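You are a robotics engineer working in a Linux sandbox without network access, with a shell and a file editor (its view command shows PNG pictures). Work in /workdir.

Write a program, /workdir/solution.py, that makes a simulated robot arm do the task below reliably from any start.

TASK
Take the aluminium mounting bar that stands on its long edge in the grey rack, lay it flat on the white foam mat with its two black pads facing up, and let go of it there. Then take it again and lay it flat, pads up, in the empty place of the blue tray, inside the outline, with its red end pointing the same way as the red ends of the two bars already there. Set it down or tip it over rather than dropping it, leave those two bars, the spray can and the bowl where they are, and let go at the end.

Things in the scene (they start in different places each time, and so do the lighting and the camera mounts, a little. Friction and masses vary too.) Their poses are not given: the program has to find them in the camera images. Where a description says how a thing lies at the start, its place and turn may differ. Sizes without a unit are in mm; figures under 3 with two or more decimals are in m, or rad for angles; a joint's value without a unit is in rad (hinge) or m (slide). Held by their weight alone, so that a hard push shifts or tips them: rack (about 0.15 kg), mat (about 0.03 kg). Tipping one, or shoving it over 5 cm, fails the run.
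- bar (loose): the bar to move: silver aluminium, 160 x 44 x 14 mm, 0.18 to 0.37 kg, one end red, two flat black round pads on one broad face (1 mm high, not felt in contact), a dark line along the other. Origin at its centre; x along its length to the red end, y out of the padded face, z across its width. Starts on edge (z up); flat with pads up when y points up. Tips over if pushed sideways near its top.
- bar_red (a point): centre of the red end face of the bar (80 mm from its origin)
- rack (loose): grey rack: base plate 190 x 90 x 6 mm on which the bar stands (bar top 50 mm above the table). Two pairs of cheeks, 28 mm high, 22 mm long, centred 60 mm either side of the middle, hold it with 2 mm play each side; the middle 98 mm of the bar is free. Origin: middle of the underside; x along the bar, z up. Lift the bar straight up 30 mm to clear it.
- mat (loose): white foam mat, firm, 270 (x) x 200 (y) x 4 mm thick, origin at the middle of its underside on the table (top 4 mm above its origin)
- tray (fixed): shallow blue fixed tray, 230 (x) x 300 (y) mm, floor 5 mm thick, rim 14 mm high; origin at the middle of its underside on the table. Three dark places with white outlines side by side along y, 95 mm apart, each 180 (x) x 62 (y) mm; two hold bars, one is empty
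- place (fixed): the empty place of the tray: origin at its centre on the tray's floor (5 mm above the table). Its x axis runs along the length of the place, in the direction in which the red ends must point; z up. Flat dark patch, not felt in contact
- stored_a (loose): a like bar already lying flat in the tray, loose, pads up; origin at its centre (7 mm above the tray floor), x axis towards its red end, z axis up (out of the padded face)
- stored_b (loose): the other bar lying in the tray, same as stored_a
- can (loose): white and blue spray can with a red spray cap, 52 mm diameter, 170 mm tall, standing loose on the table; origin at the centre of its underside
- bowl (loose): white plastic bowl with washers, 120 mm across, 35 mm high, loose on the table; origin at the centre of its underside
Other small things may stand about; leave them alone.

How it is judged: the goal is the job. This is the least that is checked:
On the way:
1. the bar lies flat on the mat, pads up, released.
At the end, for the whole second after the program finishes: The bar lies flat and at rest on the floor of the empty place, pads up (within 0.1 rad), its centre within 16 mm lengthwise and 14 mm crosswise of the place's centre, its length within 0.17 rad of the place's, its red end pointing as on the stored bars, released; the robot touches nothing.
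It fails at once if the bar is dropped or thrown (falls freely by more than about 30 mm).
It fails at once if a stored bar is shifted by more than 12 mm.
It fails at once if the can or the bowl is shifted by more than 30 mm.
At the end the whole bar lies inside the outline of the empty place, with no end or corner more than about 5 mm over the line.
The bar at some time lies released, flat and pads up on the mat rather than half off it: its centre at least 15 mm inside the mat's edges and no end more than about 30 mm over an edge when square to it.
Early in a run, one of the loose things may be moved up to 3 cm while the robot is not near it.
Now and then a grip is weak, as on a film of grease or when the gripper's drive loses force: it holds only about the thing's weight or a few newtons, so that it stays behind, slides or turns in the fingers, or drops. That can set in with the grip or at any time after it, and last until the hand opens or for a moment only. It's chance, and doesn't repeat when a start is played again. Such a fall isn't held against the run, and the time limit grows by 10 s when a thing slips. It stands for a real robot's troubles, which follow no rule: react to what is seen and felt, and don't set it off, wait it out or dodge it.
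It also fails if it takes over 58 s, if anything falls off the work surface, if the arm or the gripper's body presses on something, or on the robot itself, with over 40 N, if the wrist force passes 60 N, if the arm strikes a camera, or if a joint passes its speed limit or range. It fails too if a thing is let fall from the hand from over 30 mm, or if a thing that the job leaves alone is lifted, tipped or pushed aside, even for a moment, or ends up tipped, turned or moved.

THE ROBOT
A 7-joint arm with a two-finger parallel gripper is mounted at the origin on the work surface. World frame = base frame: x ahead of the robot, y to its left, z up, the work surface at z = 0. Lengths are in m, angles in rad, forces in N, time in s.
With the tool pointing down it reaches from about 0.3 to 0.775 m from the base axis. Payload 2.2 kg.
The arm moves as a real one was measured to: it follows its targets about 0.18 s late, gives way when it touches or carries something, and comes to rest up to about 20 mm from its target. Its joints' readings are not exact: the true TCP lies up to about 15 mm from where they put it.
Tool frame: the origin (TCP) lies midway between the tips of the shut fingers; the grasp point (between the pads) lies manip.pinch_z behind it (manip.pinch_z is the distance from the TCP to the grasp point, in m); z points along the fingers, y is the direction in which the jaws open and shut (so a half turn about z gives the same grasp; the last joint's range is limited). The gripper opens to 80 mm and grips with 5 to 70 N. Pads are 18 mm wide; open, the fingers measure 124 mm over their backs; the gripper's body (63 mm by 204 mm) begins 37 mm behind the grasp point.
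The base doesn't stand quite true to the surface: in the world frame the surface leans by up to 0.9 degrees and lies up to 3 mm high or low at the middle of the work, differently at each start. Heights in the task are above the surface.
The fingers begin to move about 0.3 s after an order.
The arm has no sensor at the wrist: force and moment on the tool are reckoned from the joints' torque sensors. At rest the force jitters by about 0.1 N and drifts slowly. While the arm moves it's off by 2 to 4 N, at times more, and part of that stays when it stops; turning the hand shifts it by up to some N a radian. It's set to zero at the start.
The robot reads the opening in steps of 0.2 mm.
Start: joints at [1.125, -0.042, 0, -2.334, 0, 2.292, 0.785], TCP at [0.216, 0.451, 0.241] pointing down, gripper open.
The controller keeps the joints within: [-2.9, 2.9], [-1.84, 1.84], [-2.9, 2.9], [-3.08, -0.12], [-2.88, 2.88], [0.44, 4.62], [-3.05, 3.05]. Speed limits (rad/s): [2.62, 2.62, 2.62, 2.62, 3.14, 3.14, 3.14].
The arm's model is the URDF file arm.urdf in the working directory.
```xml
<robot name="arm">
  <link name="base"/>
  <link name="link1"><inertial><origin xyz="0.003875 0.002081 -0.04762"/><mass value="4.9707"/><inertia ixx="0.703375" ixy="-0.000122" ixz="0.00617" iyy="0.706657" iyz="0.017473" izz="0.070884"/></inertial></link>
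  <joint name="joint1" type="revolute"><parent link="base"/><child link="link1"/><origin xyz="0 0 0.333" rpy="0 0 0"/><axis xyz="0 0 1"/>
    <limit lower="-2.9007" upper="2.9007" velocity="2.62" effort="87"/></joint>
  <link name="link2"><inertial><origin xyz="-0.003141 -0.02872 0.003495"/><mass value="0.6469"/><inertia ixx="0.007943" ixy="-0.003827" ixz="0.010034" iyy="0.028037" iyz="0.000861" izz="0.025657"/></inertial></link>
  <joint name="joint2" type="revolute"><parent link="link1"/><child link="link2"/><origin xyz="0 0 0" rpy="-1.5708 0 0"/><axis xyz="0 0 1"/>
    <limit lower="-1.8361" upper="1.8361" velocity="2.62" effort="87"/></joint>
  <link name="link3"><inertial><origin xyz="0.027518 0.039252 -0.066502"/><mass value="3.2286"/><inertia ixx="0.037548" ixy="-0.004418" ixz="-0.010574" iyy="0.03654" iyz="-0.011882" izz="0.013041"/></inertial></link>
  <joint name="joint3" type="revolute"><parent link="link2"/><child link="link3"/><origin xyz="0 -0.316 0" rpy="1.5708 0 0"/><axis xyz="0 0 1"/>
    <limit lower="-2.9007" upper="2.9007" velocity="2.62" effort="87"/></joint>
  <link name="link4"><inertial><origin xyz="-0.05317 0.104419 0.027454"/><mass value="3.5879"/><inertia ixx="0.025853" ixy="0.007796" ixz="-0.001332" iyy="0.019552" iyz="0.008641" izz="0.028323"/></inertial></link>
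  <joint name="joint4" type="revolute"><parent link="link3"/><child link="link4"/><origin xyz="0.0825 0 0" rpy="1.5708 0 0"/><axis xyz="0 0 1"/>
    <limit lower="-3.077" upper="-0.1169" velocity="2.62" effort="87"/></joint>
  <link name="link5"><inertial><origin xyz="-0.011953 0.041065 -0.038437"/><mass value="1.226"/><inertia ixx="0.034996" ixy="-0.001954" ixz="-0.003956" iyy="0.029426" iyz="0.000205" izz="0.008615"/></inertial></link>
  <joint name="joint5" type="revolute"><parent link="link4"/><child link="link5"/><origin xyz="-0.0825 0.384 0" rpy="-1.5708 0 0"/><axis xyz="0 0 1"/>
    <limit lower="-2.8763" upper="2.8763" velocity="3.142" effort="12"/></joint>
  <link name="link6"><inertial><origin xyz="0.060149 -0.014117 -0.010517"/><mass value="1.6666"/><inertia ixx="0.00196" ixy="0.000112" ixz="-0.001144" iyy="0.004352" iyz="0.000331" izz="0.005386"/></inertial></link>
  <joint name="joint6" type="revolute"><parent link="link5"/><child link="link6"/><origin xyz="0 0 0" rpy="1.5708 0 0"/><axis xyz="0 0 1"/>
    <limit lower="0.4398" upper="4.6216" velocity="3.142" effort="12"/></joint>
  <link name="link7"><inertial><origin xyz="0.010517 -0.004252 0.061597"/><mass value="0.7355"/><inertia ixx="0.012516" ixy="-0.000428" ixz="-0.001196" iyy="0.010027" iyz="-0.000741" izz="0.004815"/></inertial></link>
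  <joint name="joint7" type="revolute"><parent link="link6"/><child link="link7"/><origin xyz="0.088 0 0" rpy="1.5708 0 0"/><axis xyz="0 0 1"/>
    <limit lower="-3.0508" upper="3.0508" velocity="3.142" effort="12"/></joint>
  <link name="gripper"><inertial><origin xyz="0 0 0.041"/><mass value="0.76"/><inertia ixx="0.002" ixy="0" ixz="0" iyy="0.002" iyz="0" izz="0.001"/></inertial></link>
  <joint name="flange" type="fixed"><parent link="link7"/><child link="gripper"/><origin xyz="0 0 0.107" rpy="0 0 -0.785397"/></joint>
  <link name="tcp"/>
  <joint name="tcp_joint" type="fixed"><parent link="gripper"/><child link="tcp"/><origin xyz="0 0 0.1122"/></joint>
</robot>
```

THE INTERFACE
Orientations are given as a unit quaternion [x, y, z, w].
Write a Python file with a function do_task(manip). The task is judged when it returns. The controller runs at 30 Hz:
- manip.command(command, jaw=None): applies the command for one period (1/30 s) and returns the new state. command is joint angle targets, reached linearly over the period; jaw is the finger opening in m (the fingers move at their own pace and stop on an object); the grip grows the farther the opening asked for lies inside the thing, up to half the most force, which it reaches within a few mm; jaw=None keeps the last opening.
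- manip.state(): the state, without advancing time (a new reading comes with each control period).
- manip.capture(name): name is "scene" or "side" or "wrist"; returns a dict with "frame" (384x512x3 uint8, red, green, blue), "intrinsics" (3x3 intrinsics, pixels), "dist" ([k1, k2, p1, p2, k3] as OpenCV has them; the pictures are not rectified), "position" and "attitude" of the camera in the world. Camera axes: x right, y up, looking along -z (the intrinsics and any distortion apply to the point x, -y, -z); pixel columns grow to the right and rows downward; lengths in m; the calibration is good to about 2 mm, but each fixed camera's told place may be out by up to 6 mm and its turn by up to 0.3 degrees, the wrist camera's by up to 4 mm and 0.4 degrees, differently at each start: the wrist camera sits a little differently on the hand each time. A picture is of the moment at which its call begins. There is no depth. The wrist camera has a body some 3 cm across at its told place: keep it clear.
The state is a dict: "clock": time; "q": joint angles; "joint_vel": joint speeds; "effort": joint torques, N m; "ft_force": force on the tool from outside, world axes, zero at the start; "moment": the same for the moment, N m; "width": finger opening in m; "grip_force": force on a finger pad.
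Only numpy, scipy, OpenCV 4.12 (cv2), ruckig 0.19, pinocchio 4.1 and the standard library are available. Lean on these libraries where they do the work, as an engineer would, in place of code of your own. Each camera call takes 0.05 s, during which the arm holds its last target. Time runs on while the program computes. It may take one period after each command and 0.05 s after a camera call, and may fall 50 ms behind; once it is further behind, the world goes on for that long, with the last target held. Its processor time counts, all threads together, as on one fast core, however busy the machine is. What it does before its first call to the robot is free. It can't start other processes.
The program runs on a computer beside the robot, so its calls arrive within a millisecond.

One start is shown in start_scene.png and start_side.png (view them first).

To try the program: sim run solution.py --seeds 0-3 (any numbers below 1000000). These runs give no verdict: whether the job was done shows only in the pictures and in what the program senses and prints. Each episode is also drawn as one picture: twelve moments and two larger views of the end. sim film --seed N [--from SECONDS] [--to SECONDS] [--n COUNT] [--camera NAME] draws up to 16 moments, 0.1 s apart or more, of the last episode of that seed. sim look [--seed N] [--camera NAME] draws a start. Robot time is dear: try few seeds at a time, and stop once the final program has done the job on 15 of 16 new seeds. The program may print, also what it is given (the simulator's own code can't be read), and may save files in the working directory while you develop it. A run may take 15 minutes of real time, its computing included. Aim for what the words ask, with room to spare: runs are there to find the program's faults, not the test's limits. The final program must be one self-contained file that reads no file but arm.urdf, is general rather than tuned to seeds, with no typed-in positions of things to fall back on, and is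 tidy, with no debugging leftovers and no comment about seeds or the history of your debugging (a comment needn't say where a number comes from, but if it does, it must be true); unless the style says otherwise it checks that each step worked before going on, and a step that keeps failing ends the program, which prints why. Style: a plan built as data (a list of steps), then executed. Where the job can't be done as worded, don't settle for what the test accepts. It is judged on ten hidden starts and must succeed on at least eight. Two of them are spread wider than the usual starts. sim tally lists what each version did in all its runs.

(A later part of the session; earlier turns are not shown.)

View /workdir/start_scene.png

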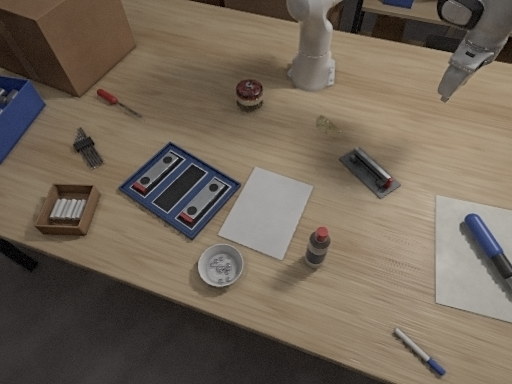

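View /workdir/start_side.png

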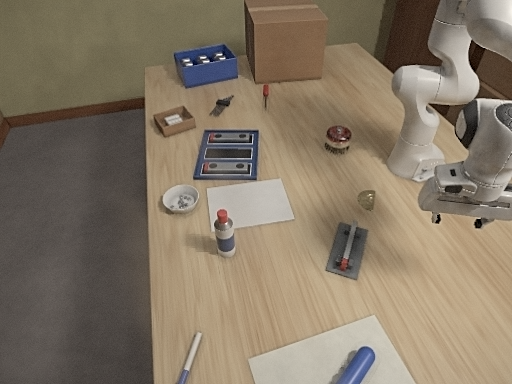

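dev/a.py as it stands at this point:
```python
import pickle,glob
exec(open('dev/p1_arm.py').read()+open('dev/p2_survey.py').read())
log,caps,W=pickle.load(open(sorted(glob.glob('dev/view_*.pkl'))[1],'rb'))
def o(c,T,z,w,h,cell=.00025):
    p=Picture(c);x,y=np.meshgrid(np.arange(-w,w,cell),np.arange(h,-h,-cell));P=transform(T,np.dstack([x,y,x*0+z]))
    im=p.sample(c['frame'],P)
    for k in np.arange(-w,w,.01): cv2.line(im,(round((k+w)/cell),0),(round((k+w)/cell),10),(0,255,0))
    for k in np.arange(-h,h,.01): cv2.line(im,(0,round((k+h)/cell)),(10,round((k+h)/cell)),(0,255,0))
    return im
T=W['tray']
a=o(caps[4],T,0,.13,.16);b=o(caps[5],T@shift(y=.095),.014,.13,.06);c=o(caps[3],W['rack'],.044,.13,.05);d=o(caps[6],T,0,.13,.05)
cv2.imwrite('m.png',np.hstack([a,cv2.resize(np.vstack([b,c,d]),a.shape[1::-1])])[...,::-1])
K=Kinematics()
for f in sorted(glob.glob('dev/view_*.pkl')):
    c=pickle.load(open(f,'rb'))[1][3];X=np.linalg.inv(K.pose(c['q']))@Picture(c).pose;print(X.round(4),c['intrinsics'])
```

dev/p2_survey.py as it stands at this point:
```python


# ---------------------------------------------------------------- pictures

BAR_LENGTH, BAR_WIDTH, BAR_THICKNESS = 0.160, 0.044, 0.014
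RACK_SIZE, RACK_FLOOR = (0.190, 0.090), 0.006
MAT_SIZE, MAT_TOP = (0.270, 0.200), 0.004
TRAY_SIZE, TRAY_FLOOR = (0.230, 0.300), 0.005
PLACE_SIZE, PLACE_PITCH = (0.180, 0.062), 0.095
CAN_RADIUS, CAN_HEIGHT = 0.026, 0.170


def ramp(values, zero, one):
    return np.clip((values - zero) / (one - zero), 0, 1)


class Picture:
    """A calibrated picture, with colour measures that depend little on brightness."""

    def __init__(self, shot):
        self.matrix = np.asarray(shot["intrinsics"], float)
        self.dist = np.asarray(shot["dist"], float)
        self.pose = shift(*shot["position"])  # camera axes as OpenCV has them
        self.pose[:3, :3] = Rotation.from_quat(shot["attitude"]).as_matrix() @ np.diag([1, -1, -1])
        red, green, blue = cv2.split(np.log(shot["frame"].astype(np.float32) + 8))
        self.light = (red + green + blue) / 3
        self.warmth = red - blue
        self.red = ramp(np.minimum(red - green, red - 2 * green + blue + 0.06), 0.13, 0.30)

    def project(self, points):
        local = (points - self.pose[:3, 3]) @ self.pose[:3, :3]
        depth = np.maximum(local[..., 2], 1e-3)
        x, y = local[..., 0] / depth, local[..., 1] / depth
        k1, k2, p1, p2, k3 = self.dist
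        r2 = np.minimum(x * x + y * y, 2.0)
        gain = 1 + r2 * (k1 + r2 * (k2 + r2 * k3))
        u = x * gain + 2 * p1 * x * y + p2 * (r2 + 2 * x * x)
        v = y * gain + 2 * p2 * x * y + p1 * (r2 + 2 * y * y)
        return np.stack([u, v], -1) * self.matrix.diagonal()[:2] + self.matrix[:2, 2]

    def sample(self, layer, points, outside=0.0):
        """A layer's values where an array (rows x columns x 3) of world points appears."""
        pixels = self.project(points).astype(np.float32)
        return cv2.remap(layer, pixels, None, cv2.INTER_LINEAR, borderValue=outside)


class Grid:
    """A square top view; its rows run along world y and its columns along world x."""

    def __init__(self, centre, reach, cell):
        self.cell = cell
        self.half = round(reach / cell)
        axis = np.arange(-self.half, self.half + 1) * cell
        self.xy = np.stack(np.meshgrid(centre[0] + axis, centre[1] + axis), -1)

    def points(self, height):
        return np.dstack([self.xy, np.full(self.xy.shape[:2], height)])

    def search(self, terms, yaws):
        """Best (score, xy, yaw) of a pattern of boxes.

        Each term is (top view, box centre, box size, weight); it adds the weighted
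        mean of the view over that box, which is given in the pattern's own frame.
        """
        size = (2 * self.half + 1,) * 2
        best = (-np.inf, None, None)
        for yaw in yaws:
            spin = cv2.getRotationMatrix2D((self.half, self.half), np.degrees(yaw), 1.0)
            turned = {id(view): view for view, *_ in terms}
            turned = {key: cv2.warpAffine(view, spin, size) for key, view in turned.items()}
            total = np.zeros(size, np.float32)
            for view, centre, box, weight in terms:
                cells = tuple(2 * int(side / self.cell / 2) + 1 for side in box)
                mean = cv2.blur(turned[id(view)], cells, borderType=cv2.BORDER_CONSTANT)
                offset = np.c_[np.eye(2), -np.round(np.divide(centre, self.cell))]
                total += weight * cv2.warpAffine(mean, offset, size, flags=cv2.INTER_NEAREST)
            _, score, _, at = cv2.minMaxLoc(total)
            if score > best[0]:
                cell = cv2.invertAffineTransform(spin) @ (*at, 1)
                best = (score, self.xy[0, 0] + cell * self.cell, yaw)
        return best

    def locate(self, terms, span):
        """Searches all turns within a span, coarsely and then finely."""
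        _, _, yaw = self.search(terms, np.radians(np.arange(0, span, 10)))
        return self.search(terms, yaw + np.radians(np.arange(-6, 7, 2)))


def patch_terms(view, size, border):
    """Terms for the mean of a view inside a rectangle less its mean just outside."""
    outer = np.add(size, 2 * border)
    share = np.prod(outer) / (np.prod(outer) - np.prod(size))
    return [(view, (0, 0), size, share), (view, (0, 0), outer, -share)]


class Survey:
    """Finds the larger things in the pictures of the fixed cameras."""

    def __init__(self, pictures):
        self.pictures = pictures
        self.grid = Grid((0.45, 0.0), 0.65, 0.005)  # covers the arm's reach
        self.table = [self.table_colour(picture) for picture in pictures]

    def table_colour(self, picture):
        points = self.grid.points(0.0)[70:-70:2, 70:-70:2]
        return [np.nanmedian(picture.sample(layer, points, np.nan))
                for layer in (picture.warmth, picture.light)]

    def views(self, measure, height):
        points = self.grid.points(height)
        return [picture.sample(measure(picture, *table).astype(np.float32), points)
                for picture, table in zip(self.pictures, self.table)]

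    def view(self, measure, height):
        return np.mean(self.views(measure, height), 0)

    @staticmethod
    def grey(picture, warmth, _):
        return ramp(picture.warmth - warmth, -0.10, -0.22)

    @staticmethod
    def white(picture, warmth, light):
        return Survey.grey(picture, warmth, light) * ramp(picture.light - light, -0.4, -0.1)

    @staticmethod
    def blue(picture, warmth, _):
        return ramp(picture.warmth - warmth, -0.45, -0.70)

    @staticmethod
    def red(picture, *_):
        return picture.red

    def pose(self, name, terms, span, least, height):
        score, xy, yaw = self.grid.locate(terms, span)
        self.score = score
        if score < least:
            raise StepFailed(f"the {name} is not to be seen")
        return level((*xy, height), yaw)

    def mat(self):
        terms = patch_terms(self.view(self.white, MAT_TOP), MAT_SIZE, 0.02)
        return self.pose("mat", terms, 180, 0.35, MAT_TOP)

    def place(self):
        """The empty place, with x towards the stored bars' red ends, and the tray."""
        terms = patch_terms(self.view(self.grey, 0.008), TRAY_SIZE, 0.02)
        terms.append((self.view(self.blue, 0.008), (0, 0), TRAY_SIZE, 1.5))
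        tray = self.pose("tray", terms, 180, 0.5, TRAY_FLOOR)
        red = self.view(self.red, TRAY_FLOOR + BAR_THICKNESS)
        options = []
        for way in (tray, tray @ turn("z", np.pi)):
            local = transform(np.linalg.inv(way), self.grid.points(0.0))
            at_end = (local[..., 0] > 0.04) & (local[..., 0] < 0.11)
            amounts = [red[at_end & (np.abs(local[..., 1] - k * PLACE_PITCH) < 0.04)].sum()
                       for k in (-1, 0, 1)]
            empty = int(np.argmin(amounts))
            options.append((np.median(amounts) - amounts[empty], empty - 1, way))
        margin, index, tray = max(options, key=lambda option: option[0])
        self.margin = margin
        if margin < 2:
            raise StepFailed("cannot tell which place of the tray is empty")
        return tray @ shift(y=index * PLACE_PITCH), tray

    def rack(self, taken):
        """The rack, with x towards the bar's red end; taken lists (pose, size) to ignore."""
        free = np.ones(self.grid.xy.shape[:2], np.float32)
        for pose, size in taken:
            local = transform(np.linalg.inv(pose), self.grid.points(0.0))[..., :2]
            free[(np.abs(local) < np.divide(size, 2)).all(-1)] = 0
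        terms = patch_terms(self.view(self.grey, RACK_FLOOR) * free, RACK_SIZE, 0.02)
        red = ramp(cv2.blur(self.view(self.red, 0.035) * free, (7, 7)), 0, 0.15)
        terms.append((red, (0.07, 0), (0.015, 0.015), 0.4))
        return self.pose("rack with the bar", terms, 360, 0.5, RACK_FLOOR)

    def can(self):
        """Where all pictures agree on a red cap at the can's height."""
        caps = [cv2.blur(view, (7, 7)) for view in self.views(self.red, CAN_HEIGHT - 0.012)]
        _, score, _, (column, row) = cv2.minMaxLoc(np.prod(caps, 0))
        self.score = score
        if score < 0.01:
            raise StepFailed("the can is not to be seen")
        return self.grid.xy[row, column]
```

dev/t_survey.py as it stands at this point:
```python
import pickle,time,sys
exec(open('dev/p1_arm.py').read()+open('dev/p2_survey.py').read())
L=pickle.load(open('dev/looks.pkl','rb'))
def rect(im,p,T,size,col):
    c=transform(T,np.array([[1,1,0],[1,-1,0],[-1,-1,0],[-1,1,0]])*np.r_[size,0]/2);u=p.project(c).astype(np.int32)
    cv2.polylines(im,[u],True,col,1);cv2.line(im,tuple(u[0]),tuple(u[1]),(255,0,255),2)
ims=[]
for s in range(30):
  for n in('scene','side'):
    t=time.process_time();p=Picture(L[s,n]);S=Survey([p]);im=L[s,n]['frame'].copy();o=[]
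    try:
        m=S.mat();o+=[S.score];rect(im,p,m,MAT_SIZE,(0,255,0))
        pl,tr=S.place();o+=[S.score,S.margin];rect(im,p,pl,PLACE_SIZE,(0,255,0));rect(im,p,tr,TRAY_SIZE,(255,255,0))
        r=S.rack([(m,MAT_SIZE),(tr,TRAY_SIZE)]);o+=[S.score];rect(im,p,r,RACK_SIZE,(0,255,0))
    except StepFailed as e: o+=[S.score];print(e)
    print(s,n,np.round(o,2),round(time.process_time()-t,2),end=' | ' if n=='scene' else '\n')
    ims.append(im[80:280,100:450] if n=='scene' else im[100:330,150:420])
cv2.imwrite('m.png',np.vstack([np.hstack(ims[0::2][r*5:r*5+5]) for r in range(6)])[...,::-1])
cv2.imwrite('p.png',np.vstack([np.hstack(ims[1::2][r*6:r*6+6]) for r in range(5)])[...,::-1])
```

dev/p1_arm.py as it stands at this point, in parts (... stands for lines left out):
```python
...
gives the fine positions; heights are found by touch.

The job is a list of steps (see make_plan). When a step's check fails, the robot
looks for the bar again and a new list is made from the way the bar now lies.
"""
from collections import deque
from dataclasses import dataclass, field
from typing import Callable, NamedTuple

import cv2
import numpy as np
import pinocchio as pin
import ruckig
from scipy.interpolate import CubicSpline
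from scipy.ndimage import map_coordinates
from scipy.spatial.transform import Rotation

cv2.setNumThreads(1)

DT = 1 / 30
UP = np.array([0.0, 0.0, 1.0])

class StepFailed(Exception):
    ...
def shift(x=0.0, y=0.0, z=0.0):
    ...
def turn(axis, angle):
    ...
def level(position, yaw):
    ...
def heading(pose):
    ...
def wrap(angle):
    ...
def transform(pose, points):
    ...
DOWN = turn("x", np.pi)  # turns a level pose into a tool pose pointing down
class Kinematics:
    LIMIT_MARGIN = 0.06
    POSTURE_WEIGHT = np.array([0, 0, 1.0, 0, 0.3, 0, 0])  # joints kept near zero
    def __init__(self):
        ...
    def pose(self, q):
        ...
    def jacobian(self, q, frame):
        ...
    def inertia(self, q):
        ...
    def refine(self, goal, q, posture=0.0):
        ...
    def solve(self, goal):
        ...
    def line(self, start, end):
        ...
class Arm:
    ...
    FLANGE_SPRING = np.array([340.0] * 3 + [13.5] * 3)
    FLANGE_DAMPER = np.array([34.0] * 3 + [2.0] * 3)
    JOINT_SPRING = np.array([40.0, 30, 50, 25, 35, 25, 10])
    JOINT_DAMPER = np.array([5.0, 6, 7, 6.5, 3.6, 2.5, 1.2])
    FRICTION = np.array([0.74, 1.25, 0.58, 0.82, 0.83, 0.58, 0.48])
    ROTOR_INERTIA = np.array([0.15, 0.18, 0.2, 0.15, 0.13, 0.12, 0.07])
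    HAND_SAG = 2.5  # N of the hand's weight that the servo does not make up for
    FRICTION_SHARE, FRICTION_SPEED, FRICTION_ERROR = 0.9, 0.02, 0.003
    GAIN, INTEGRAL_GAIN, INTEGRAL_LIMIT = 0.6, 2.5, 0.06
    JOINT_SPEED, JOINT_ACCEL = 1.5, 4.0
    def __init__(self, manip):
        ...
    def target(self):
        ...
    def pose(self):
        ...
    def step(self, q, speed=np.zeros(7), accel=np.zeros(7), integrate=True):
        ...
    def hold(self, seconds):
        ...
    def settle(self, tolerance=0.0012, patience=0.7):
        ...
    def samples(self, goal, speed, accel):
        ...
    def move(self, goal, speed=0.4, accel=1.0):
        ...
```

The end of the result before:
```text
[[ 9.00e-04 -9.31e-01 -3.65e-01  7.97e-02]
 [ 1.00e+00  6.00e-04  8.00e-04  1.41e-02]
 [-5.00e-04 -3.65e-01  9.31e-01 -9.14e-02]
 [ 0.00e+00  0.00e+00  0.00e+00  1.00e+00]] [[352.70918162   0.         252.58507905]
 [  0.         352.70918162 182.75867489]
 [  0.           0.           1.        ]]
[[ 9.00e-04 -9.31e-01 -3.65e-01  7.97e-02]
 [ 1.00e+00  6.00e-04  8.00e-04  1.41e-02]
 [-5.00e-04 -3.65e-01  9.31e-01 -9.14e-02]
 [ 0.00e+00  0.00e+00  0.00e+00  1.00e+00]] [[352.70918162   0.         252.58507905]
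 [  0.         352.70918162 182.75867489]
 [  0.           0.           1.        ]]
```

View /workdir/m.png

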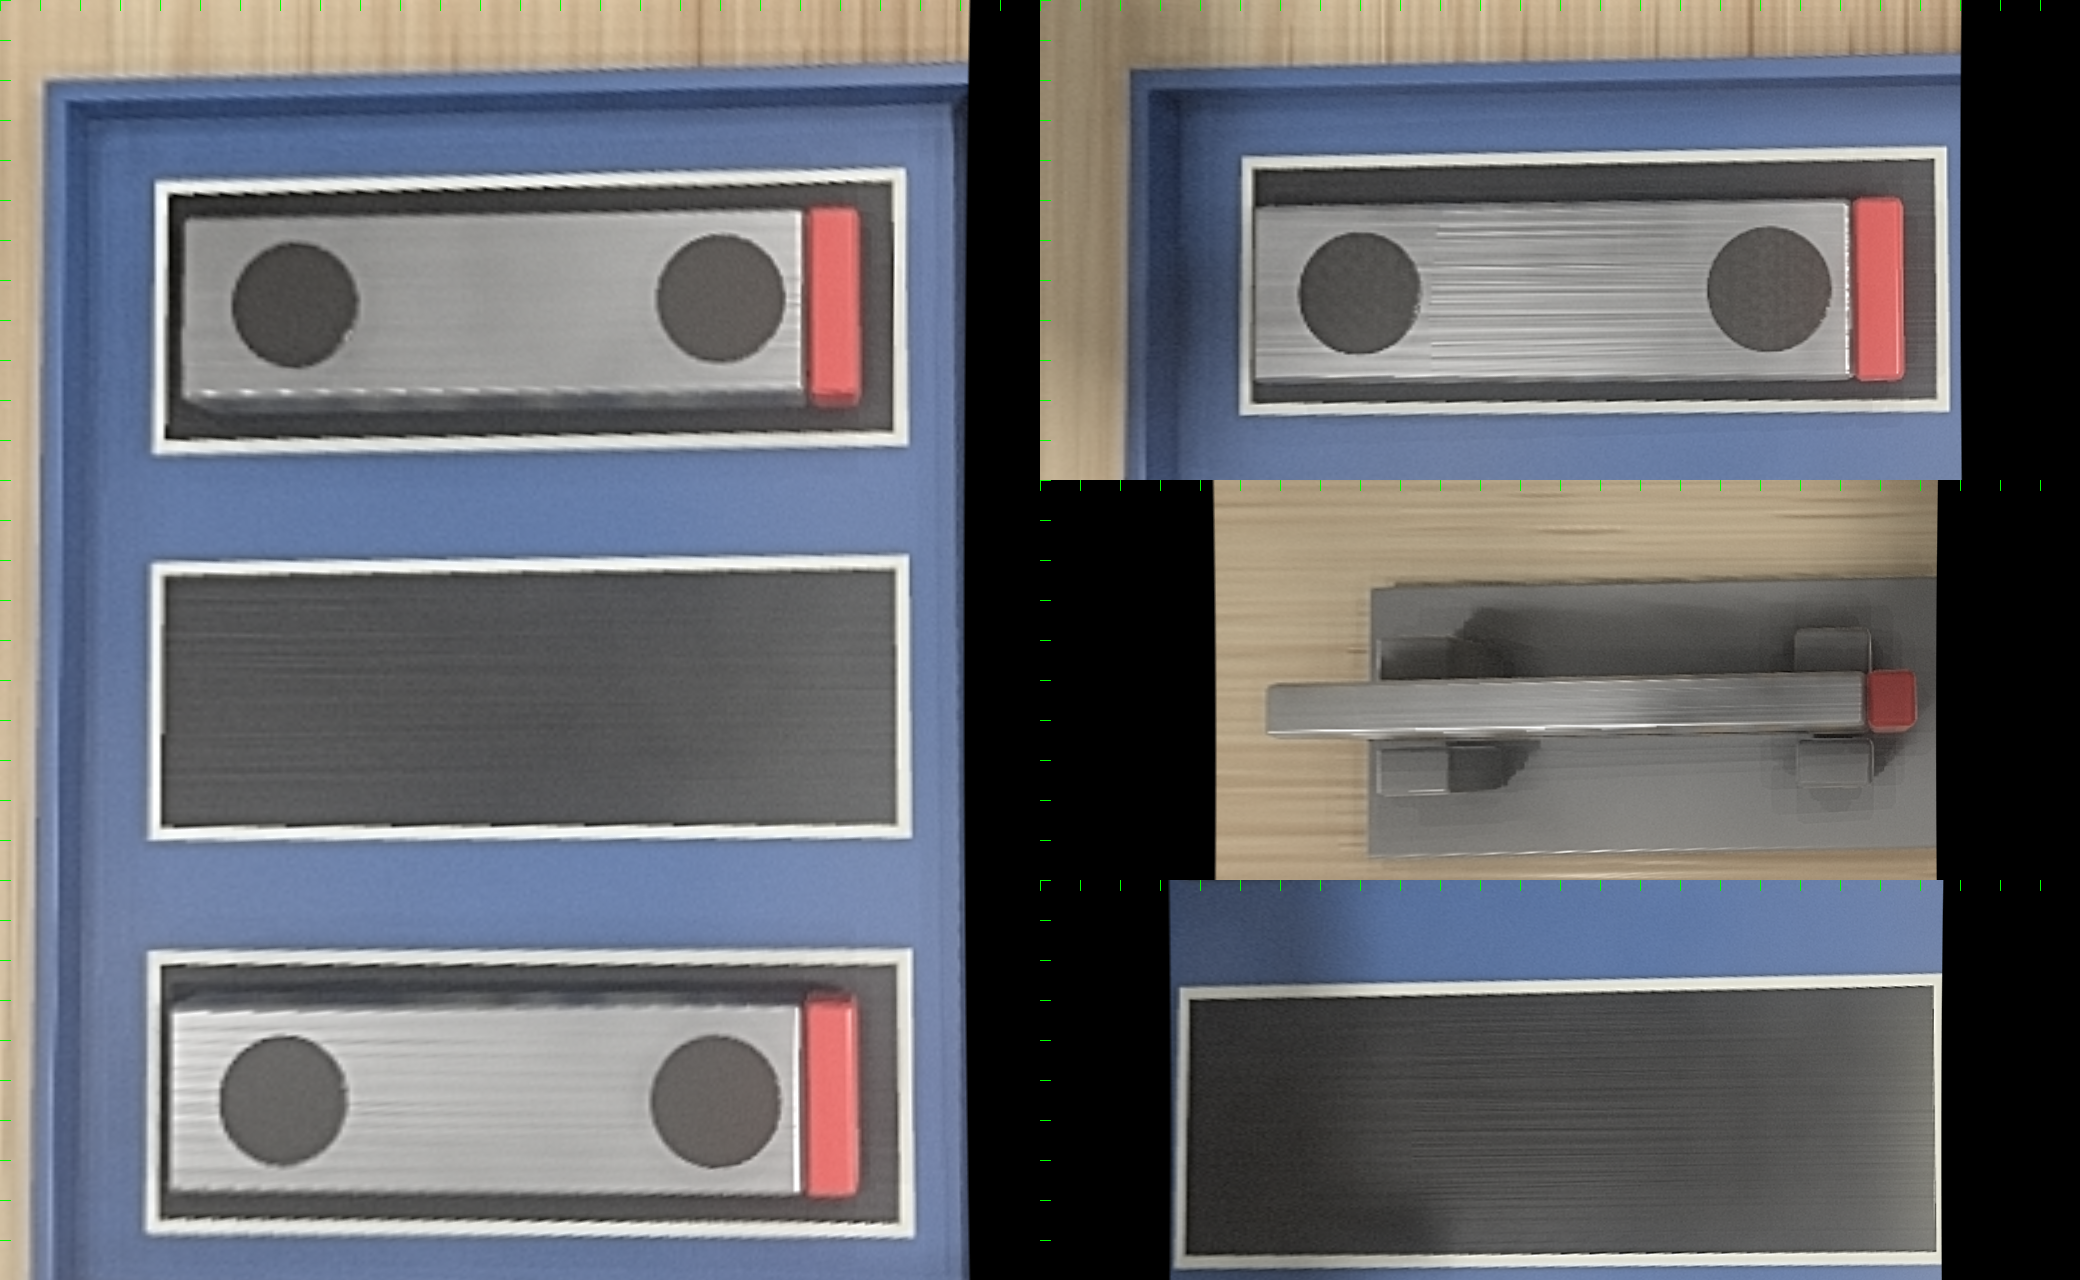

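```bash
cd /workdir; python3 - <<'E'
s=open('dev/p2_survey.py').read()
s=s.replace("""0.13, 0.30)
""","""0.13, 0.30)
        self.layers = cv2.merge([self.light, self.warmth, red - green])
        self.clear = np.ones_like(red)  # zero where something is known to block the view
""")
s=s.replace('''    def sample(self, layer, points, outside=0.0):
        """A layer's values where an array (rows x columns x 3) of world points appears."""
        pixels = self.project(points).astype(np.float32)
        return cv2.remap(layer, pixels, None, cv2.INTER_LINEAR, borderValue=outside)
''','''    def sample(self, layer, points, outside=0.0):
        """A layer's values where an array (rows x columns x 3) of world points appears."""
        pixels = self.project(points).astype(np.float32)
        return cv2.remap(layer, pixels, None, cv2.INTER_LINEAR, borderValue=outside)

    def at_height(self, pixel, height):
        """The point at a height that is seen in a pixel."""
        plain = cv2.undistortPoints(np.float64([[pixel]]), self.matrix, self.dist).ravel()
        ray = self.pose[:3, :3] @ (*plain, 1)
        return self.pose[:3, 3] + ray * (height - self.pose[2, 3]) / ray[2]

    def block(self, corners):
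        """Marks the part of the picture that a convex body covers."""
        pixels = np.clip(self.project(corners), -2000, 2000).astype(np.int32)
        cv2.fillConvexPoly(self.clear, cv2.convexHull(pixels), 0)
''')
a=s.index("    def place(self):");b=s.index("    def rack(self")
s=s[:a]+'''    def tray(self):
        """The tray; which way its x axis points is left open."""
        terms = patch_terms(self.view(self.grey, TRAY_FLOOR), TRAY_SIZE, 0.02)
        terms += tray_terms(self.view(self.blue, TRAY_FLOOR))
        return self.pose("tray", terms, 180, 0.5, TRAY_FLOOR)

'''+s[b:]
s=s.replace('''class Survey:''','''def tray_terms(blue):
    """Terms for a blue tray with three places in it that are not blue."""
    places = [(blue, (0, k * PLACE_PITCH), PLACE_SIZE, -0.3) for k in (-1, 0, 1)]
    return [(blue, (0, 0), TRAY_SIZE, 2.0)] + places


class Survey:''')
open('dev/p2_survey.py','w').write(s)
s=open('dev/t_survey.py').read()
s=s.replace("pl,tr=S.place();o+=[S.score,S.margin];rect(im,p,pl,PLACE_SIZE,(0,255,0));","tr=S.tray();o+=[S.score];")
open('dev/t_survey.py','w').write(s)
s=open('dev/p1_arm.py').read()
s=s.replace('''

DOWN =''','''

def box(xs, ys, zs):
    """All points with the given coordinates."""
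    return np.array(list(product(xs, ys, zs)))


DOWN =''').replace("from typing","from itertools import product\nfrom typing").replace("from scipy.ndimage import map_coordinates\n","")
open('dev/p1_arm.py','w').write(s)
E
cat > dev/p3_fit.py <<'E'


# ---------------------------------------------------------------- close looks

# The marks on the bar and the tray, as measured in wrist pictures.
CAP_LENGTH = 0.012
CAP_CENTRE = (BAR_LENGTH - CAP_LENGTH) / 2
PAD_CENTRES, PAD_RADIUS, PAD_HEIGHT = (-0.0535, 0.047), 0.015, 0.001
OUTLINE_WIDTH = 0.003

# How the inside of an edge differs from its outside in (light, warmth, redness).
ANY, DARKER, REDDER, WHITER = (0, 0, 0), (-1, 0, 0), (0, 0, 1), (0.5, 0.7, 0)


class Edges:
    """Points on a thing's edges, each with its outward normal and kind of contrast."""

    def __init__(self, rows):
        self.rows = np.asarray(rows, float)
        self.points, self.normals, self.kinds = np.split(self.rows, 3, axis=1)

    def __add__(self, other):
        return Edges(np.vstack([self.rows, other.rows]))

    @classmethod
    def line(cls, centre, normal, length, count, kind):
        along = np.array([-normal[1], normal[0]]) * length
        return cls([(*(centre + share * along), 0, *normal, 0, *kind)
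                    for share in (np.arange(count) + 0.5) / count - 0.5])

    @classmethod
    def rectangle(cls, centre, size, counts, kind):
        sides = [cls.line(centre + sign * np.eye(2)[axis] * size[axis] / 2, sign * np.eye(2)[axis],
                          0.85 * size[1 - axis], counts[axis], kind).rows
                 for axis in (0, 1) for sign in (-1, 1)]
        return cls(np.vstack(sides))

    @classmethod
    def circle(cls, centre, radius, count, kind):
        angles = np.arange(count) * 2 * np.pi / count
        normals = np.c_[np.cos(angles), np.sin(angles), np.zeros(count)]
        return cls(np.c_[centre + radius * normals, normals, np.tile(kind, (count, 1))])

    def contrast(self, picture, points, normals, span):
        """Contrast across the edge at world points (rows x edge points x 3), and their visibility."""
        inside, outside = points - span * normals, points + span * normals
        change = picture.sample(picture.layers, inside) - picture.sample(picture.layers, outside)
        contrast = np.where(self.kinds.any(1), (change * self.kinds).sum(-1),
                            np.hypot(change[..., 0], 1.5 * change[..., 1]))
        seen = picture.sample(picture.clear, inside) * picture.sample(picture.clear, outside) > 0.99
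        return np.maximum(contrast, 0) * seen, seen

    def scores(self, picture, poses, span=0.0015):
        """For each pose, the share of the edge points in view that the picture bears out."""
        poses = np.reshape(poses, (-1, 4, 4))
        turns = poses[:, :3, :3].transpose(0, 2, 1)
        contrast, seen = self.contrast(picture, self.points @ turns + poses[:, None, :3, 3],
                                       self.normals @ turns, span)
        return ramp(contrast, 0.04, 0.2).sum(1) / np.maximum(seen.sum(1), 0.3 * len(self.points))

    def fit(self, picture, start, reaches, tilt=(0.005, 0.005), slack=0.02):
        """Pulls a pose onto the picture's edges, looking less far in each round.

        slack (m) and tilt (rad, about x and y) say how far start is to be trusted.
        """
        spread = np.array([slack, slack, slack, *tilt, 0.2])
        pixel = np.linalg.norm(start[:3, 3] - picture.pose[:3, 3]) / picture.matrix[0, 0]
        twist = np.zeros(6)
        for reach in reaches:
            pose = start @ pin.exp6(twist).homogeneous
            points, normals = transform(pose, self.points), self.normals @ pose[:3, :3].T
            offsets = np.linspace(-reach, reach, 2 * int(reach / pixel * 2) + 1)
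            contrast, _ = self.contrast(picture, points + offsets[:, None, None] * normals,
                                        normals, 1.3 * pixel)
            best = np.argmax(contrast * np.exp(-(offsets[:, None] / reach) ** 2), 0)
            strength = ramp(contrast[best, np.arange(len(best))], 0.04, 0.2)
            # A motion of a point looks like a slide along its normal, measured across
            # the plane through the camera and the edge.
            across = np.cross(points - picture.pose[:3, 3], np.cross(normals, pose[:3, 2]))
            across = (across / (across * normals).sum(1, keepdims=True)) @ pose[:3, :3]
            slope = np.c_[across, np.cross(self.points, across)] / pixel
            wanted = offsets[best] / pixel
            step, weight = np.zeros(6), strength
            for _ in range(6):
                normal = slope.T * weight @ slope + np.diag(spread ** -2.0)
                step = np.linalg.solve(normal, slope.T @ (weight * wanted) - twist / spread ** 2)
                weight = strength / (1 + (wanted - slope @ step) ** 2)
            twist = twist + step
        return start @ pin.exp6(twist).homogeneous


class Face:
    """The uppermost face of the bar: origin at its centre, x to the red end, z up."""

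    def __init__(self, width, depth):
        self.width, self.depth = width, depth
        body = BAR_LENGTH - CAP_LENGTH
        self.cap = Edges.rectangle(np.array([CAP_CENTRE, 0]), (CAP_LENGTH, width), (6, 3), REDDER)
        self.sides = (Edges.line((-CAP_LENGTH / 2, width / 2), (0, 1), body, 18, ANY)
                      + Edges.line((-CAP_LENGTH / 2, -width / 2), (0, -1), body, 18, ANY))
        self.end = Edges.line((-BAR_LENGTH / 2, 0), (-1, 0), 0.8 * width, 8, ANY)
        self.edges = self.cap + self.sides + self.end

    def scores(self, picture, poses, span=0.0015):
        parts = ((self.cap, 0.4), (self.sides, 0.4), (self.end, 0.2))
        return sum(share * part.scores(picture, poses, span) for part, share in parts)

    def corners(self, margin=0.0):
        x, y = BAR_LENGTH / 2 + margin, self.width / 2 + margin
        return box((-x, x), (-y, y), (0, -self.depth))


class PaddedFace(Face):
    def __init__(self):
        super().__init__(BAR_WIDTH, BAR_THICKNESS)
        first, second = (Edges.circle((x, 0, PAD_HEIGHT), PAD_RADIUS, 20, DARKER) for x in PAD_CENTRES)
        self.pads = first + second
        self.edges += self.pads

    def scores(self, picture, poses, span=0.0015):
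        return 0.6 * super().scores(picture, poses, span) + 0.55 * self.pads.scores(picture, poses, span)


ON_EDGE = Face(BAR_THICKNESS, BAR_WIDTH)
PADS_DOWN = Face(BAR_WIDTH, BAR_THICKNESS)
PADS_UP = PaddedFace()
LEAST_BAR_SCORE = 0.6


class Bar(NamedTuple):
    face: Face
    pose: np.ndarray
    score: float


def fit_bar(picture, face, guesses, tilt):
    """The best fit that starts from one of the most promising guesses."""
    guesses = np.asarray(guesses)
    fits = []
    for index in np.argsort(-face.scores(picture, guesses, 0.0025))[:3]:
        pose = face.edges.fit(picture, guesses[index], (0.005, 0.003, 0.002, 0.0015), tilt)
        fits.append(Bar(face, pose, face.scores(picture, pose)[0]))
    return max(fits, key=lambda bar: bar.score)


def find_bar(picture, faces, near, radius, ignore=(), tilt=(0.005, 0.005)):
    """The bar that best explains a red blob near a point, or None.

    ignore lists the red ends of other bars.
    """
    count, _, stats, centres = cv2.connectedComponentsWithStats(np.uint8(picture.red > 0.5))
    spins = np.tile(np.eye(4), (180, 1, 1))
    spins[:, :3, :3] = Rotation.from_euler("z", np.arange(0, 360, 2), degrees=True).as_matrix()
    spins = spins @ shift(x=-CAP_CENTRE)
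    found = []
    for blob in range(1, count):
        spot = picture.at_height(centres[blob], TRAY_FLOOR + BAR_THICKNESS)[:2]
        if (stats[blob, cv2.CC_STAT_AREA] < 60 or np.linalg.norm(spot - near[:2]) > radius
                or any(np.linalg.norm(spot - other[:2]) < 0.02 for other in ignore)):
            continue
        for face in faces:
            caps = [picture.at_height(centres[blob], floor + face.depth / 2) + UP * face.depth / 2
                    for floor in np.arange(-0.012, 0.035, 0.008)]
            found.append(fit_bar(picture, face, np.vstack([shift(*cap) @ spins for cap in caps]), tilt))
    best = max(found, key=lambda bar: bar.score, default=None)
    return best if best and best.score > LEAST_BAR_SCORE else None


def place_outline(index):
    centre = np.array([0, index * PLACE_PITCH])
    return (Edges.rectangle(centre, PLACE_SIZE, (8, 16), DARKER)
            + Edges.rectangle(centre, np.add(PLACE_SIZE, 2 * OUTLINE_WIDTH), (8, 16), WHITER))


OUTLINES = place_outline(-1) + place_outline(0) + place_outline(1)


def fit_tray(picture, guess, slack=0.02):
    tray = OUTLINES.fit(picture, guess, (0.007, 0.005, 0.003, 0.002, 0.0015), (0.005, 0.005), slack)
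    if OUTLINES.scores(picture, tray)[0] < 0.5:
        raise StepFailed("the tray's outlines are not where they were expected")
    return tray


def find_tray(picture, guess):
    """The tray, with x the way the red ends point, and the empty place's index (-1, 0 or 1)."""
    grid = Grid(guess[:2, 3], 0.22, 0.002)
    blue = picture.sample(ramp(picture.warmth, -0.08, -0.3), grid.points(TRAY_FLOOR))
    _, xy, yaw = grid.search(tray_terms(blue), heading(guess) + np.radians(np.arange(-6, 7, 1.5)))
    tray = fit_tray(picture, level((*xy, TRAY_FLOOR), yaw))
    ends = box(np.linspace(0.055, 0.09, 15), np.linspace(-0.02, 0.02, 9), [BAR_THICKNESS])
    options = []
    for way in (tray, tray @ turn("z", np.pi)):
        patches = np.array([transform(way @ shift(y=k * PLACE_PITCH), ends) for k in (-1, 0, 1)])
        red = picture.sample(picture.red, patches).mean(1)
        options.append((np.median(red) - red.min(), int(np.argmin(red)) - 1, way))
    margin, empty, tray = max(options, key=lambda option: option[0])
    if margin < 0.08:
        raise StepFailed("cannot tell which place of the tray is empty")
    return tray, empty
E
cat > dev/draw.py <<'E'
def draw(im,p,edges,T,col=(0,255,0)):
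    k=im.shape[1]/512
    for u in p.project(transform(T,edges.points)):
        if abs(u).max()<3000: cv2.circle(im,tuple(np.round(((u+.5)*k-.5)*8).astype(int)),10,col,-1,cv2.LINE_AA,3)
def desc(T): return f"{(T[:3,3]*1e3).round(1)} {Rotation.from_matrix(T[:3,:3]).as_euler('xyz',degrees=True).round(1)}"
NAME={ON_EDGE:'edge',PADS_UP:'up',PADS_DOWN:'down'}
E
cat > dev/a.py <<'E'
import pickle,glob,time
exec(''.join(open(f'dev/{n}.py').read() for n in('p1_arm','p2_survey','p3_fit','draw')))
LEAST_BAR_SCORE=0;ims=[]
for f in sorted(glob.glob('dev/view_*.pkl')):
    log,caps,W=pickle.load(open(f,'rb'))
    for i in range(2,7):
        p=Picture(caps[i]);im=caps[i]['frame'].copy();t=time.process_time()
        if i>=4:
            if i==4:tray,e=find_tray(p,W['tray'])
            else:tray=fit_tray(p,tray)
            print('tray',desc(tray),e,OUTLINES.scores(p,tray),time.process_time()-t);draw(im,p,OUTLINES,tray,(255,255,0))
        if i<6:
          for face in NAME:
            t=time.process_time();b=find_bar(p,[face],W['rack' if i<4 else 'tray'][:3,3],.2);print(i,NAME[face],desc(b.pose),round(b.score,2),round(time.process_time()-t,3))
          b=find_bar(p,list(NAME),W['rack' if i<4 else 'tray'][:3,3],.2);draw(im,p,b.face.edges,b.pose)
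        ims.append(im)
ims+=[im*0]*2
cv2.imwrite('m.png',np.vstack([np.hstack(ims[i:i+4]) for i in(0,4,8)])[...,::-1])
E
export OMP_NUM_THREADS=1 OPENBLAS_NUM_THREADS=1; python3 dev/t_survey.py; python3 dev/a.py
```

View /workdir/m.png

View /workdir/p.png

```text
0 scene [0.92 1.23 1.05] 2.96 | 0 side [0.83 1.15 1.12] 0.45
1 scene [0.92 1.24 1.22] 0.36 | 1 side [0.83 0.94 1.13] 0.5
2 scene [0.91 1.35 1.14] 0.37 | 2 side [0.85 0.99 1.04] 0.45
3 scene [0.93 1.4  1.19] 0.38 | 3 side [0.86 1.24 1.15] 0.45
4 scene [0.86 1.11 0.84] 0.35 | 4 side [0.85 1.   0.94] 0.39
5 scene [0.92 1.26 1.14] 0.48 | 5 side [0.86 1.16 1.09] 0.36
6 scene [0.87 1.1  0.99] 0.37 | 6 side [0.82 1.02 1.09] 0.36
7 scene [0.84 1.13 1.01] 0.48 | 7 side [0.87 0.63 0.98] 0.39
8 scene [0.68 0.82 0.97] 0.45 | 8 side [0.61 0.76 1.01] 0.41
9 scene [0.92 1.34 1.11] 0.39 | 9 side [0.84 0.75 0.94] 0.43
10 scene [0.9  0.96 1.17] 0.49 | 10 side [0.82 0.72 0.99] 0.41
11 scene [0.72 1.19 0.98] 0.52 | 11 side [0.62 0.61 0.85] 0.35
12 scene [0.88 1.12 0.99] 0.34 | 12 side [0.87 0.67 1.  ] 0.42
13 scene [0.89 1.46 1.16] 0.36 | 13 side [0.88 1.19 1.13] 0.34
14 scene [0.91 0.95 1.09] 0.45 | 14 side [0.87 1.18 1.12] 0.46
15 scene [0.91 1.22 1.19] 0.45 | 15 side [0.88 1.04 1.05] 0.43
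16 scene [0.92 1.29 1.15] 0.41 | 16 side [0.89 0.71 1.12] 0.41
17 scene [0.89 1.3  1.15] 0.45 | 17 side [0.84 0.97 1.1 ] 0.39
18 scene [0.75 1.14 0.97] 0.46 | 18 side [0.87 1.14 1.11] 0.41
19 scene [0.9  1.31 1.11] 0.37 | 19 side [0.85 0.81 1.  ] 0.31
20 scene [0.88 0.78 0.94] 0.4 | 20 side [0.57 0.77 0.94] 0.31
21 scene [0.9  1.29 1.  ] 0.37 | 21 side [0.77 1.11 0.95] 0.3
22 scene [0.88 1.3  1.02] 0.4 | 22 side [0.87 0.73 0.96] 0.42
23 scene [0.88 1.34 0.88] 0.3 | 23 side [0.9  0.85 0.95] 0.32
24 scene [0.92 1.29 1.16] 0.34 | 24 side [0.93 1.11 1.14] 0.38
25 scene [0.89 1.39 1.15] 0.3 | 25 side [0.89 0.65 1.  ] 0.36
26 scene [0.88 1.36 1.15] 0.4 | 26 side [0.76 1.06 1.07] 0.31
27 scene [0.87 1.45 1.11] 0.32 | 27 side [0.82 1.   1.15] 0.37
28 scene [0.91 1.23 0.96] 0.36 | 28 side [0.91 1.07 0.94] 0.31
29 scene [0.83 1.4  1.1 ] 0.4 | 29 side [0.89 0.65 0.96] 0.31
2 edge [410.8 344.8  52.5] [ 0.  -0.  73.4] 0.99 0.272
2 up [418.6 340.9   7.7] [ 0.   0.  79.6] 0.49 0.08
2 down [401.1 346.9  37.2] [ 0.  -0.  64.3] 0.5 0.058
3 edge [408.6 345.6  53.8] [-0.   0.  73.6] 1.0 0.056
3 up [417.2 347.6  10.5] [-0.   0.1 82.2] 0.44 0.086
3 down [395.8 351.9  32.2] [ 0.  -0.1 71.5] 0.61 0.058
tray [ 585.7 -312.5   13.2] [-1.2 -0.4 -3. ] -1 [0.84334816] 0.041007302999999995
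4 edge [ 589.1 -211.2   67.8] [  0.    0.  -14.2] 0.76 0.136
4 up [ 586.7 -311.6   24.6] [-0.   0.1 -2.8] 1.13 0.159
4 down [ 587.4 -219.4   27. ] [ 0.  -0.  -3.8] 0.96 0.119
tray [ 585.7 -308.9   13. ] [-1.7 -0.6 -2.6] -1 [0.76249835] 0.022547674999999767
5 edge [ 590.8 -201.1   54.1] [ -0.    0.1 -19.1] 0.8 0.119
5 up [ 587.4 -214.6   22.3] [ 0.1 -0.  -2.3] 1.09 0.138
5 down [ 585.5 -308.4   26.1] [-0.1  0.2 -2.8] 1.0 0.095
tray [ 584.4 -308.1   10.8] [-1.8 -0.6 -2.7] -1 [0.74994292] 0.024715970000000365
2 edge [453.2 402.8  49.8] [ 0.   0.  90.7] 0.98 0.046
2 up [442.6 403.1  31.7] [ 0.  0. 83.] 0.44 0.07
2 down [445.5 402.8  32.2] [ 0.  -0.  83.2] 0.46 0.07
3 edge [450.9 403.7  47.2] [-0.  -0.  91.1] 0.81 0.049
3 up [436.  404.1  -1.7] [-0.  -0.  81.6] 0.4 0.072
3 down [436.2 404.8  26.7] [ 0.  -0.1 89.2] 0.66 0.049
tray [ 509.  -209.8   12.4] [-1.1 -0.6  0.3] 0 [1.] 0.03841275899999985
4 edge [ 510.8 -109.5   72.8] [ 0.   0.  -9.6] 0.79 0.108
4 up [ 508.8 -302.8   25.2] [ 0.  -0.   0.1] 1.13 0.133
4 down [ 508.2 -302.    28.1] [0.2 0.1 0.2] 0.99 0.089
tray [ 510.4 -205.4   13.2] [-1.1 -1.2  0.5] 0 [0.96586174] 0.016970124999999392
5 edge [513.2 -94.7  57.6] [  0.    0.  -14.6] 0.7 0.047
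5 up [ 510.9 -112.8   22.8] [-0.  -0.1  0.5] 1.14 0.065
5 down [ 510.4 -113.    24.9] [-0.   0.2  0.5] 1.0 0.046
tray [ 507.7 -205.8   12.1] [-1.2 -1.4  0.6] 0 [0.84728161] 0.031172740999999782
```

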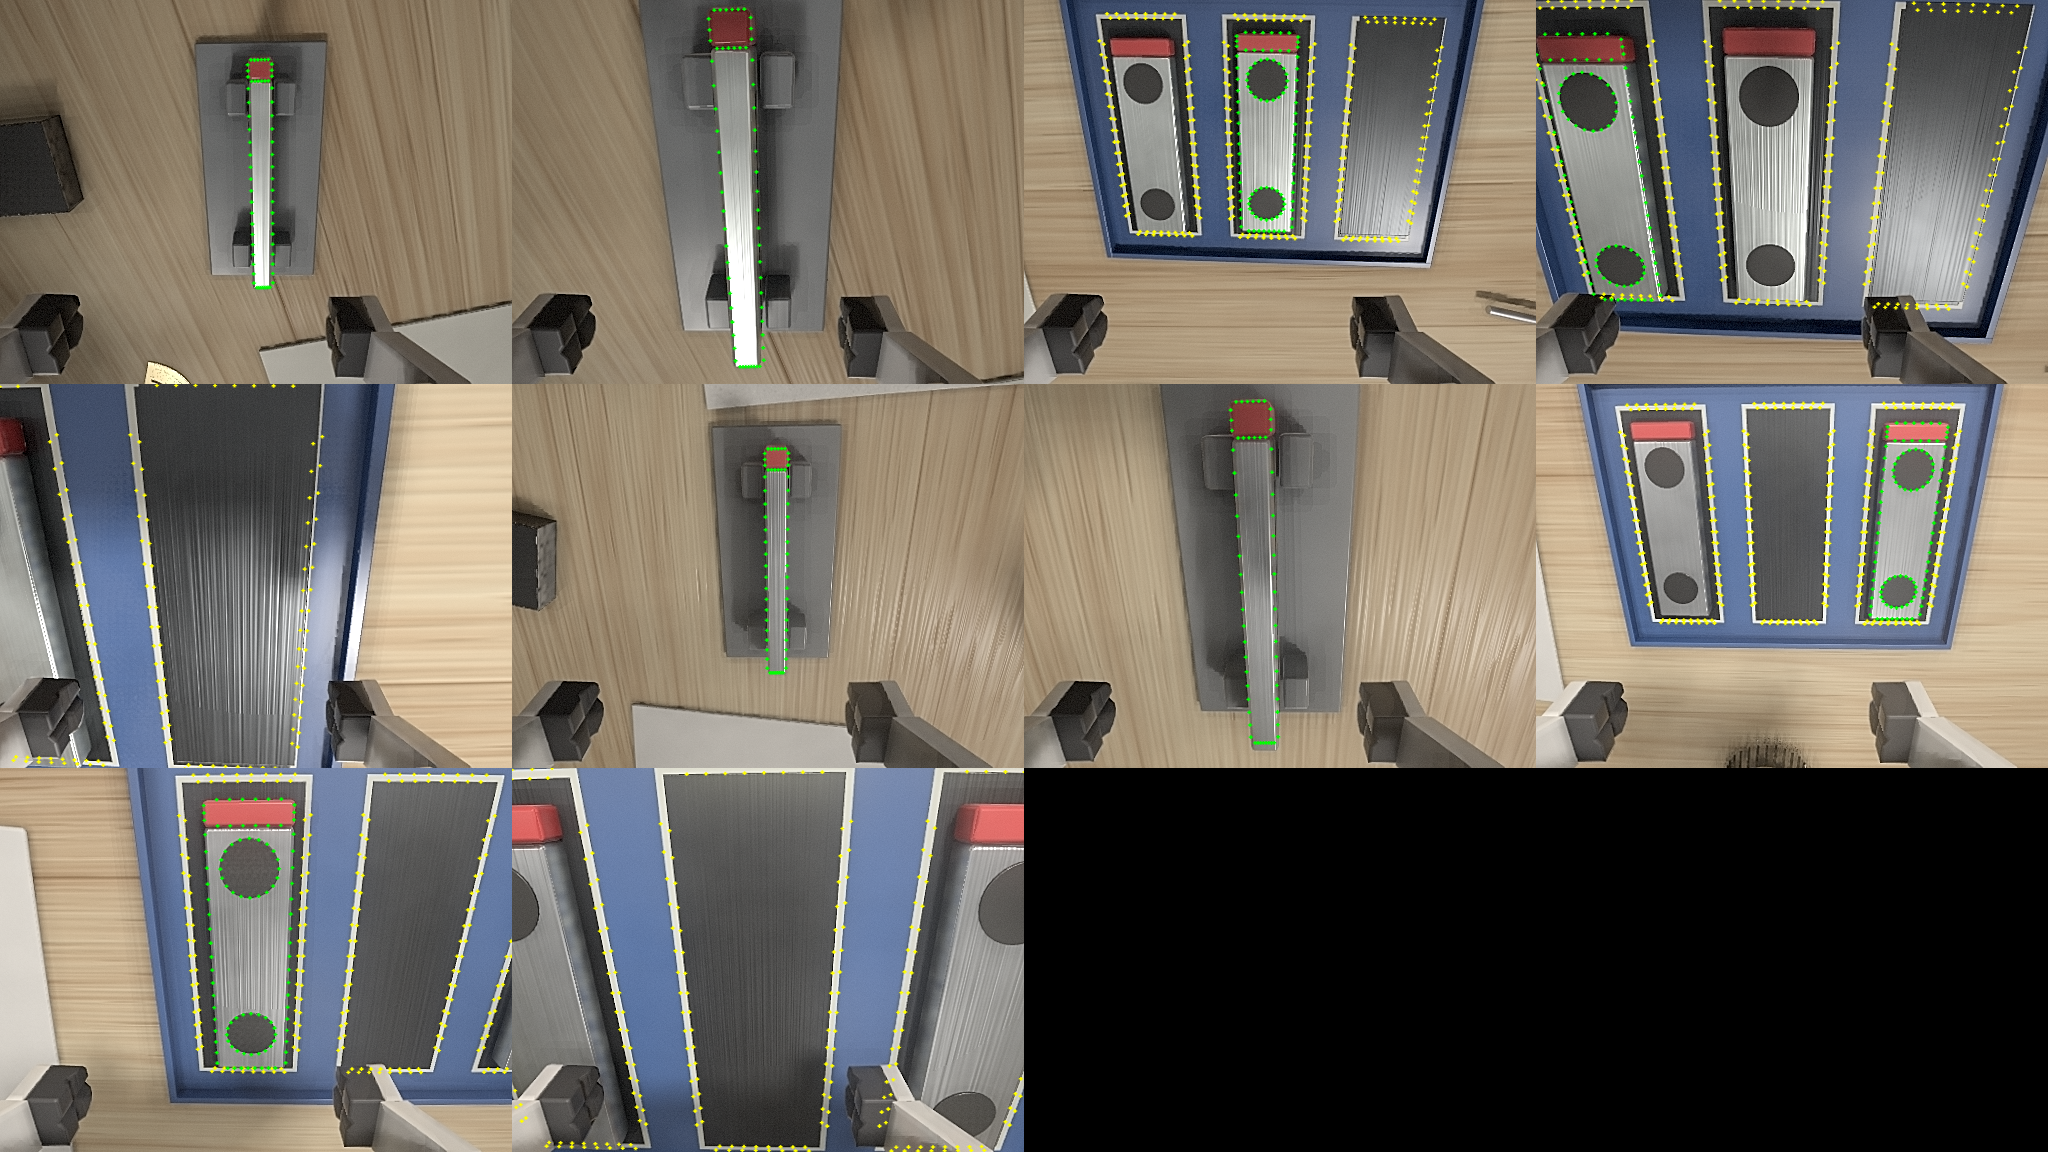

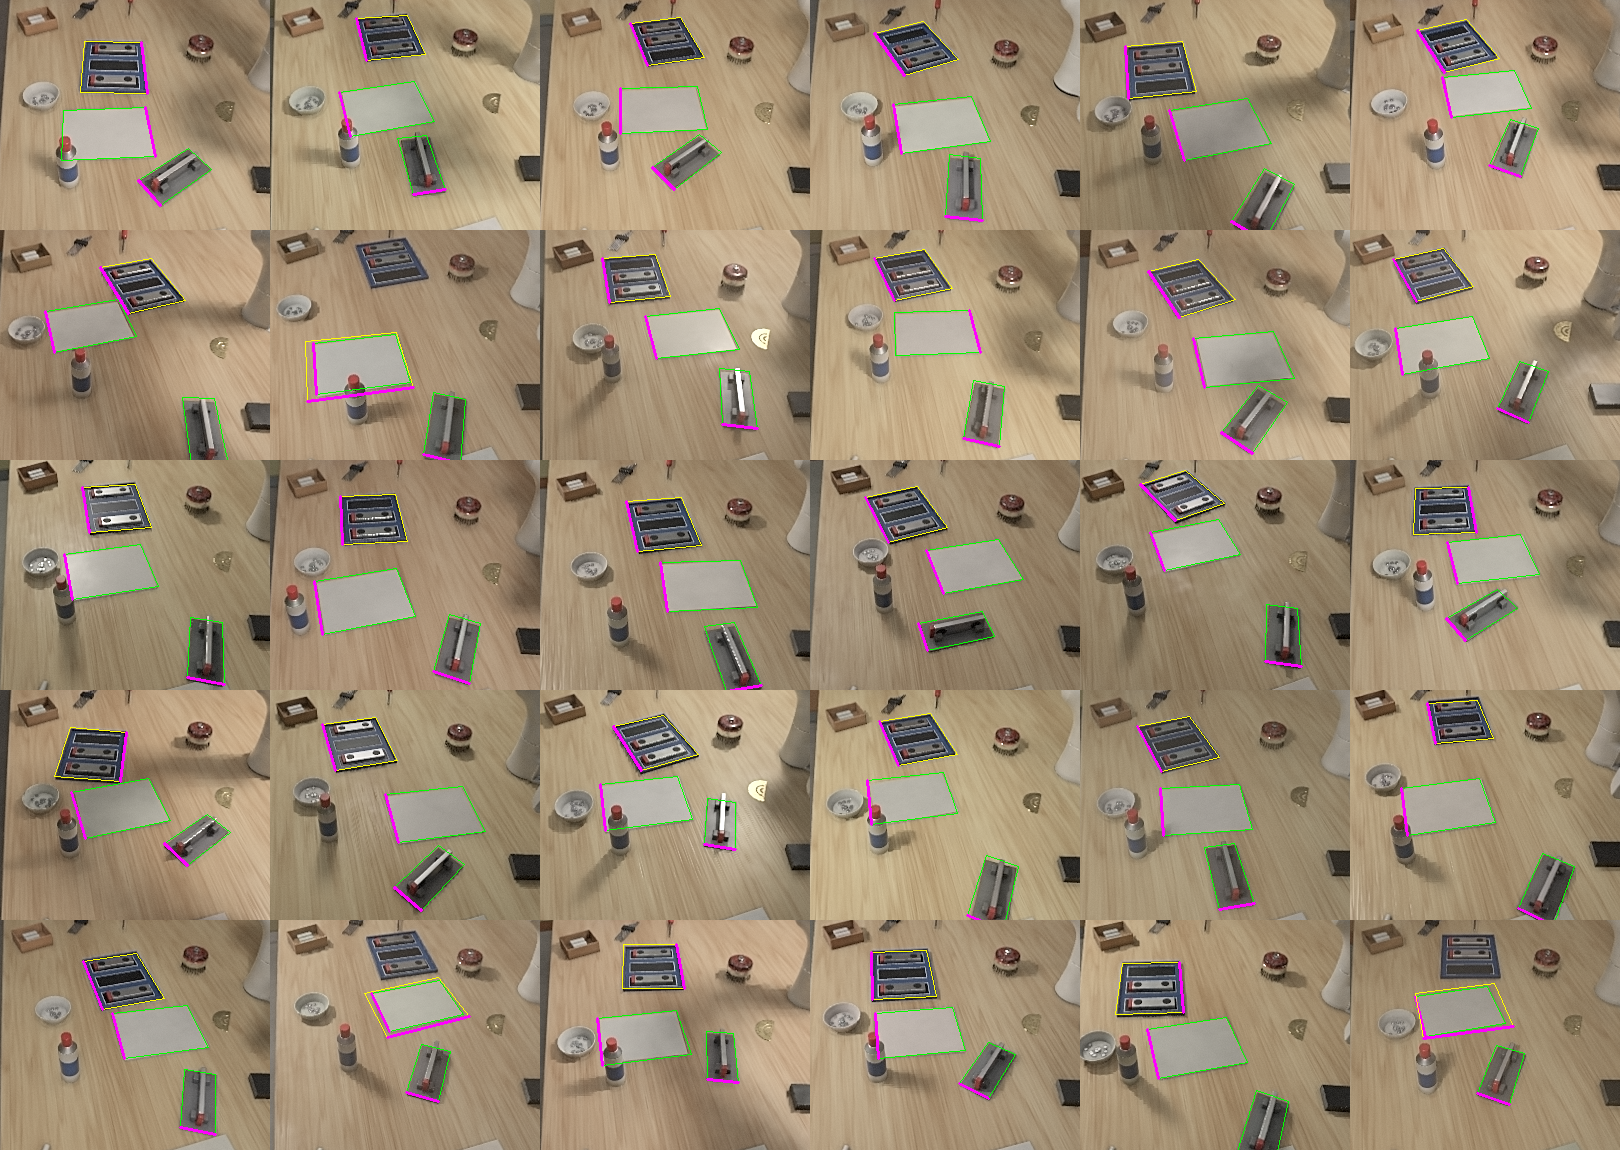

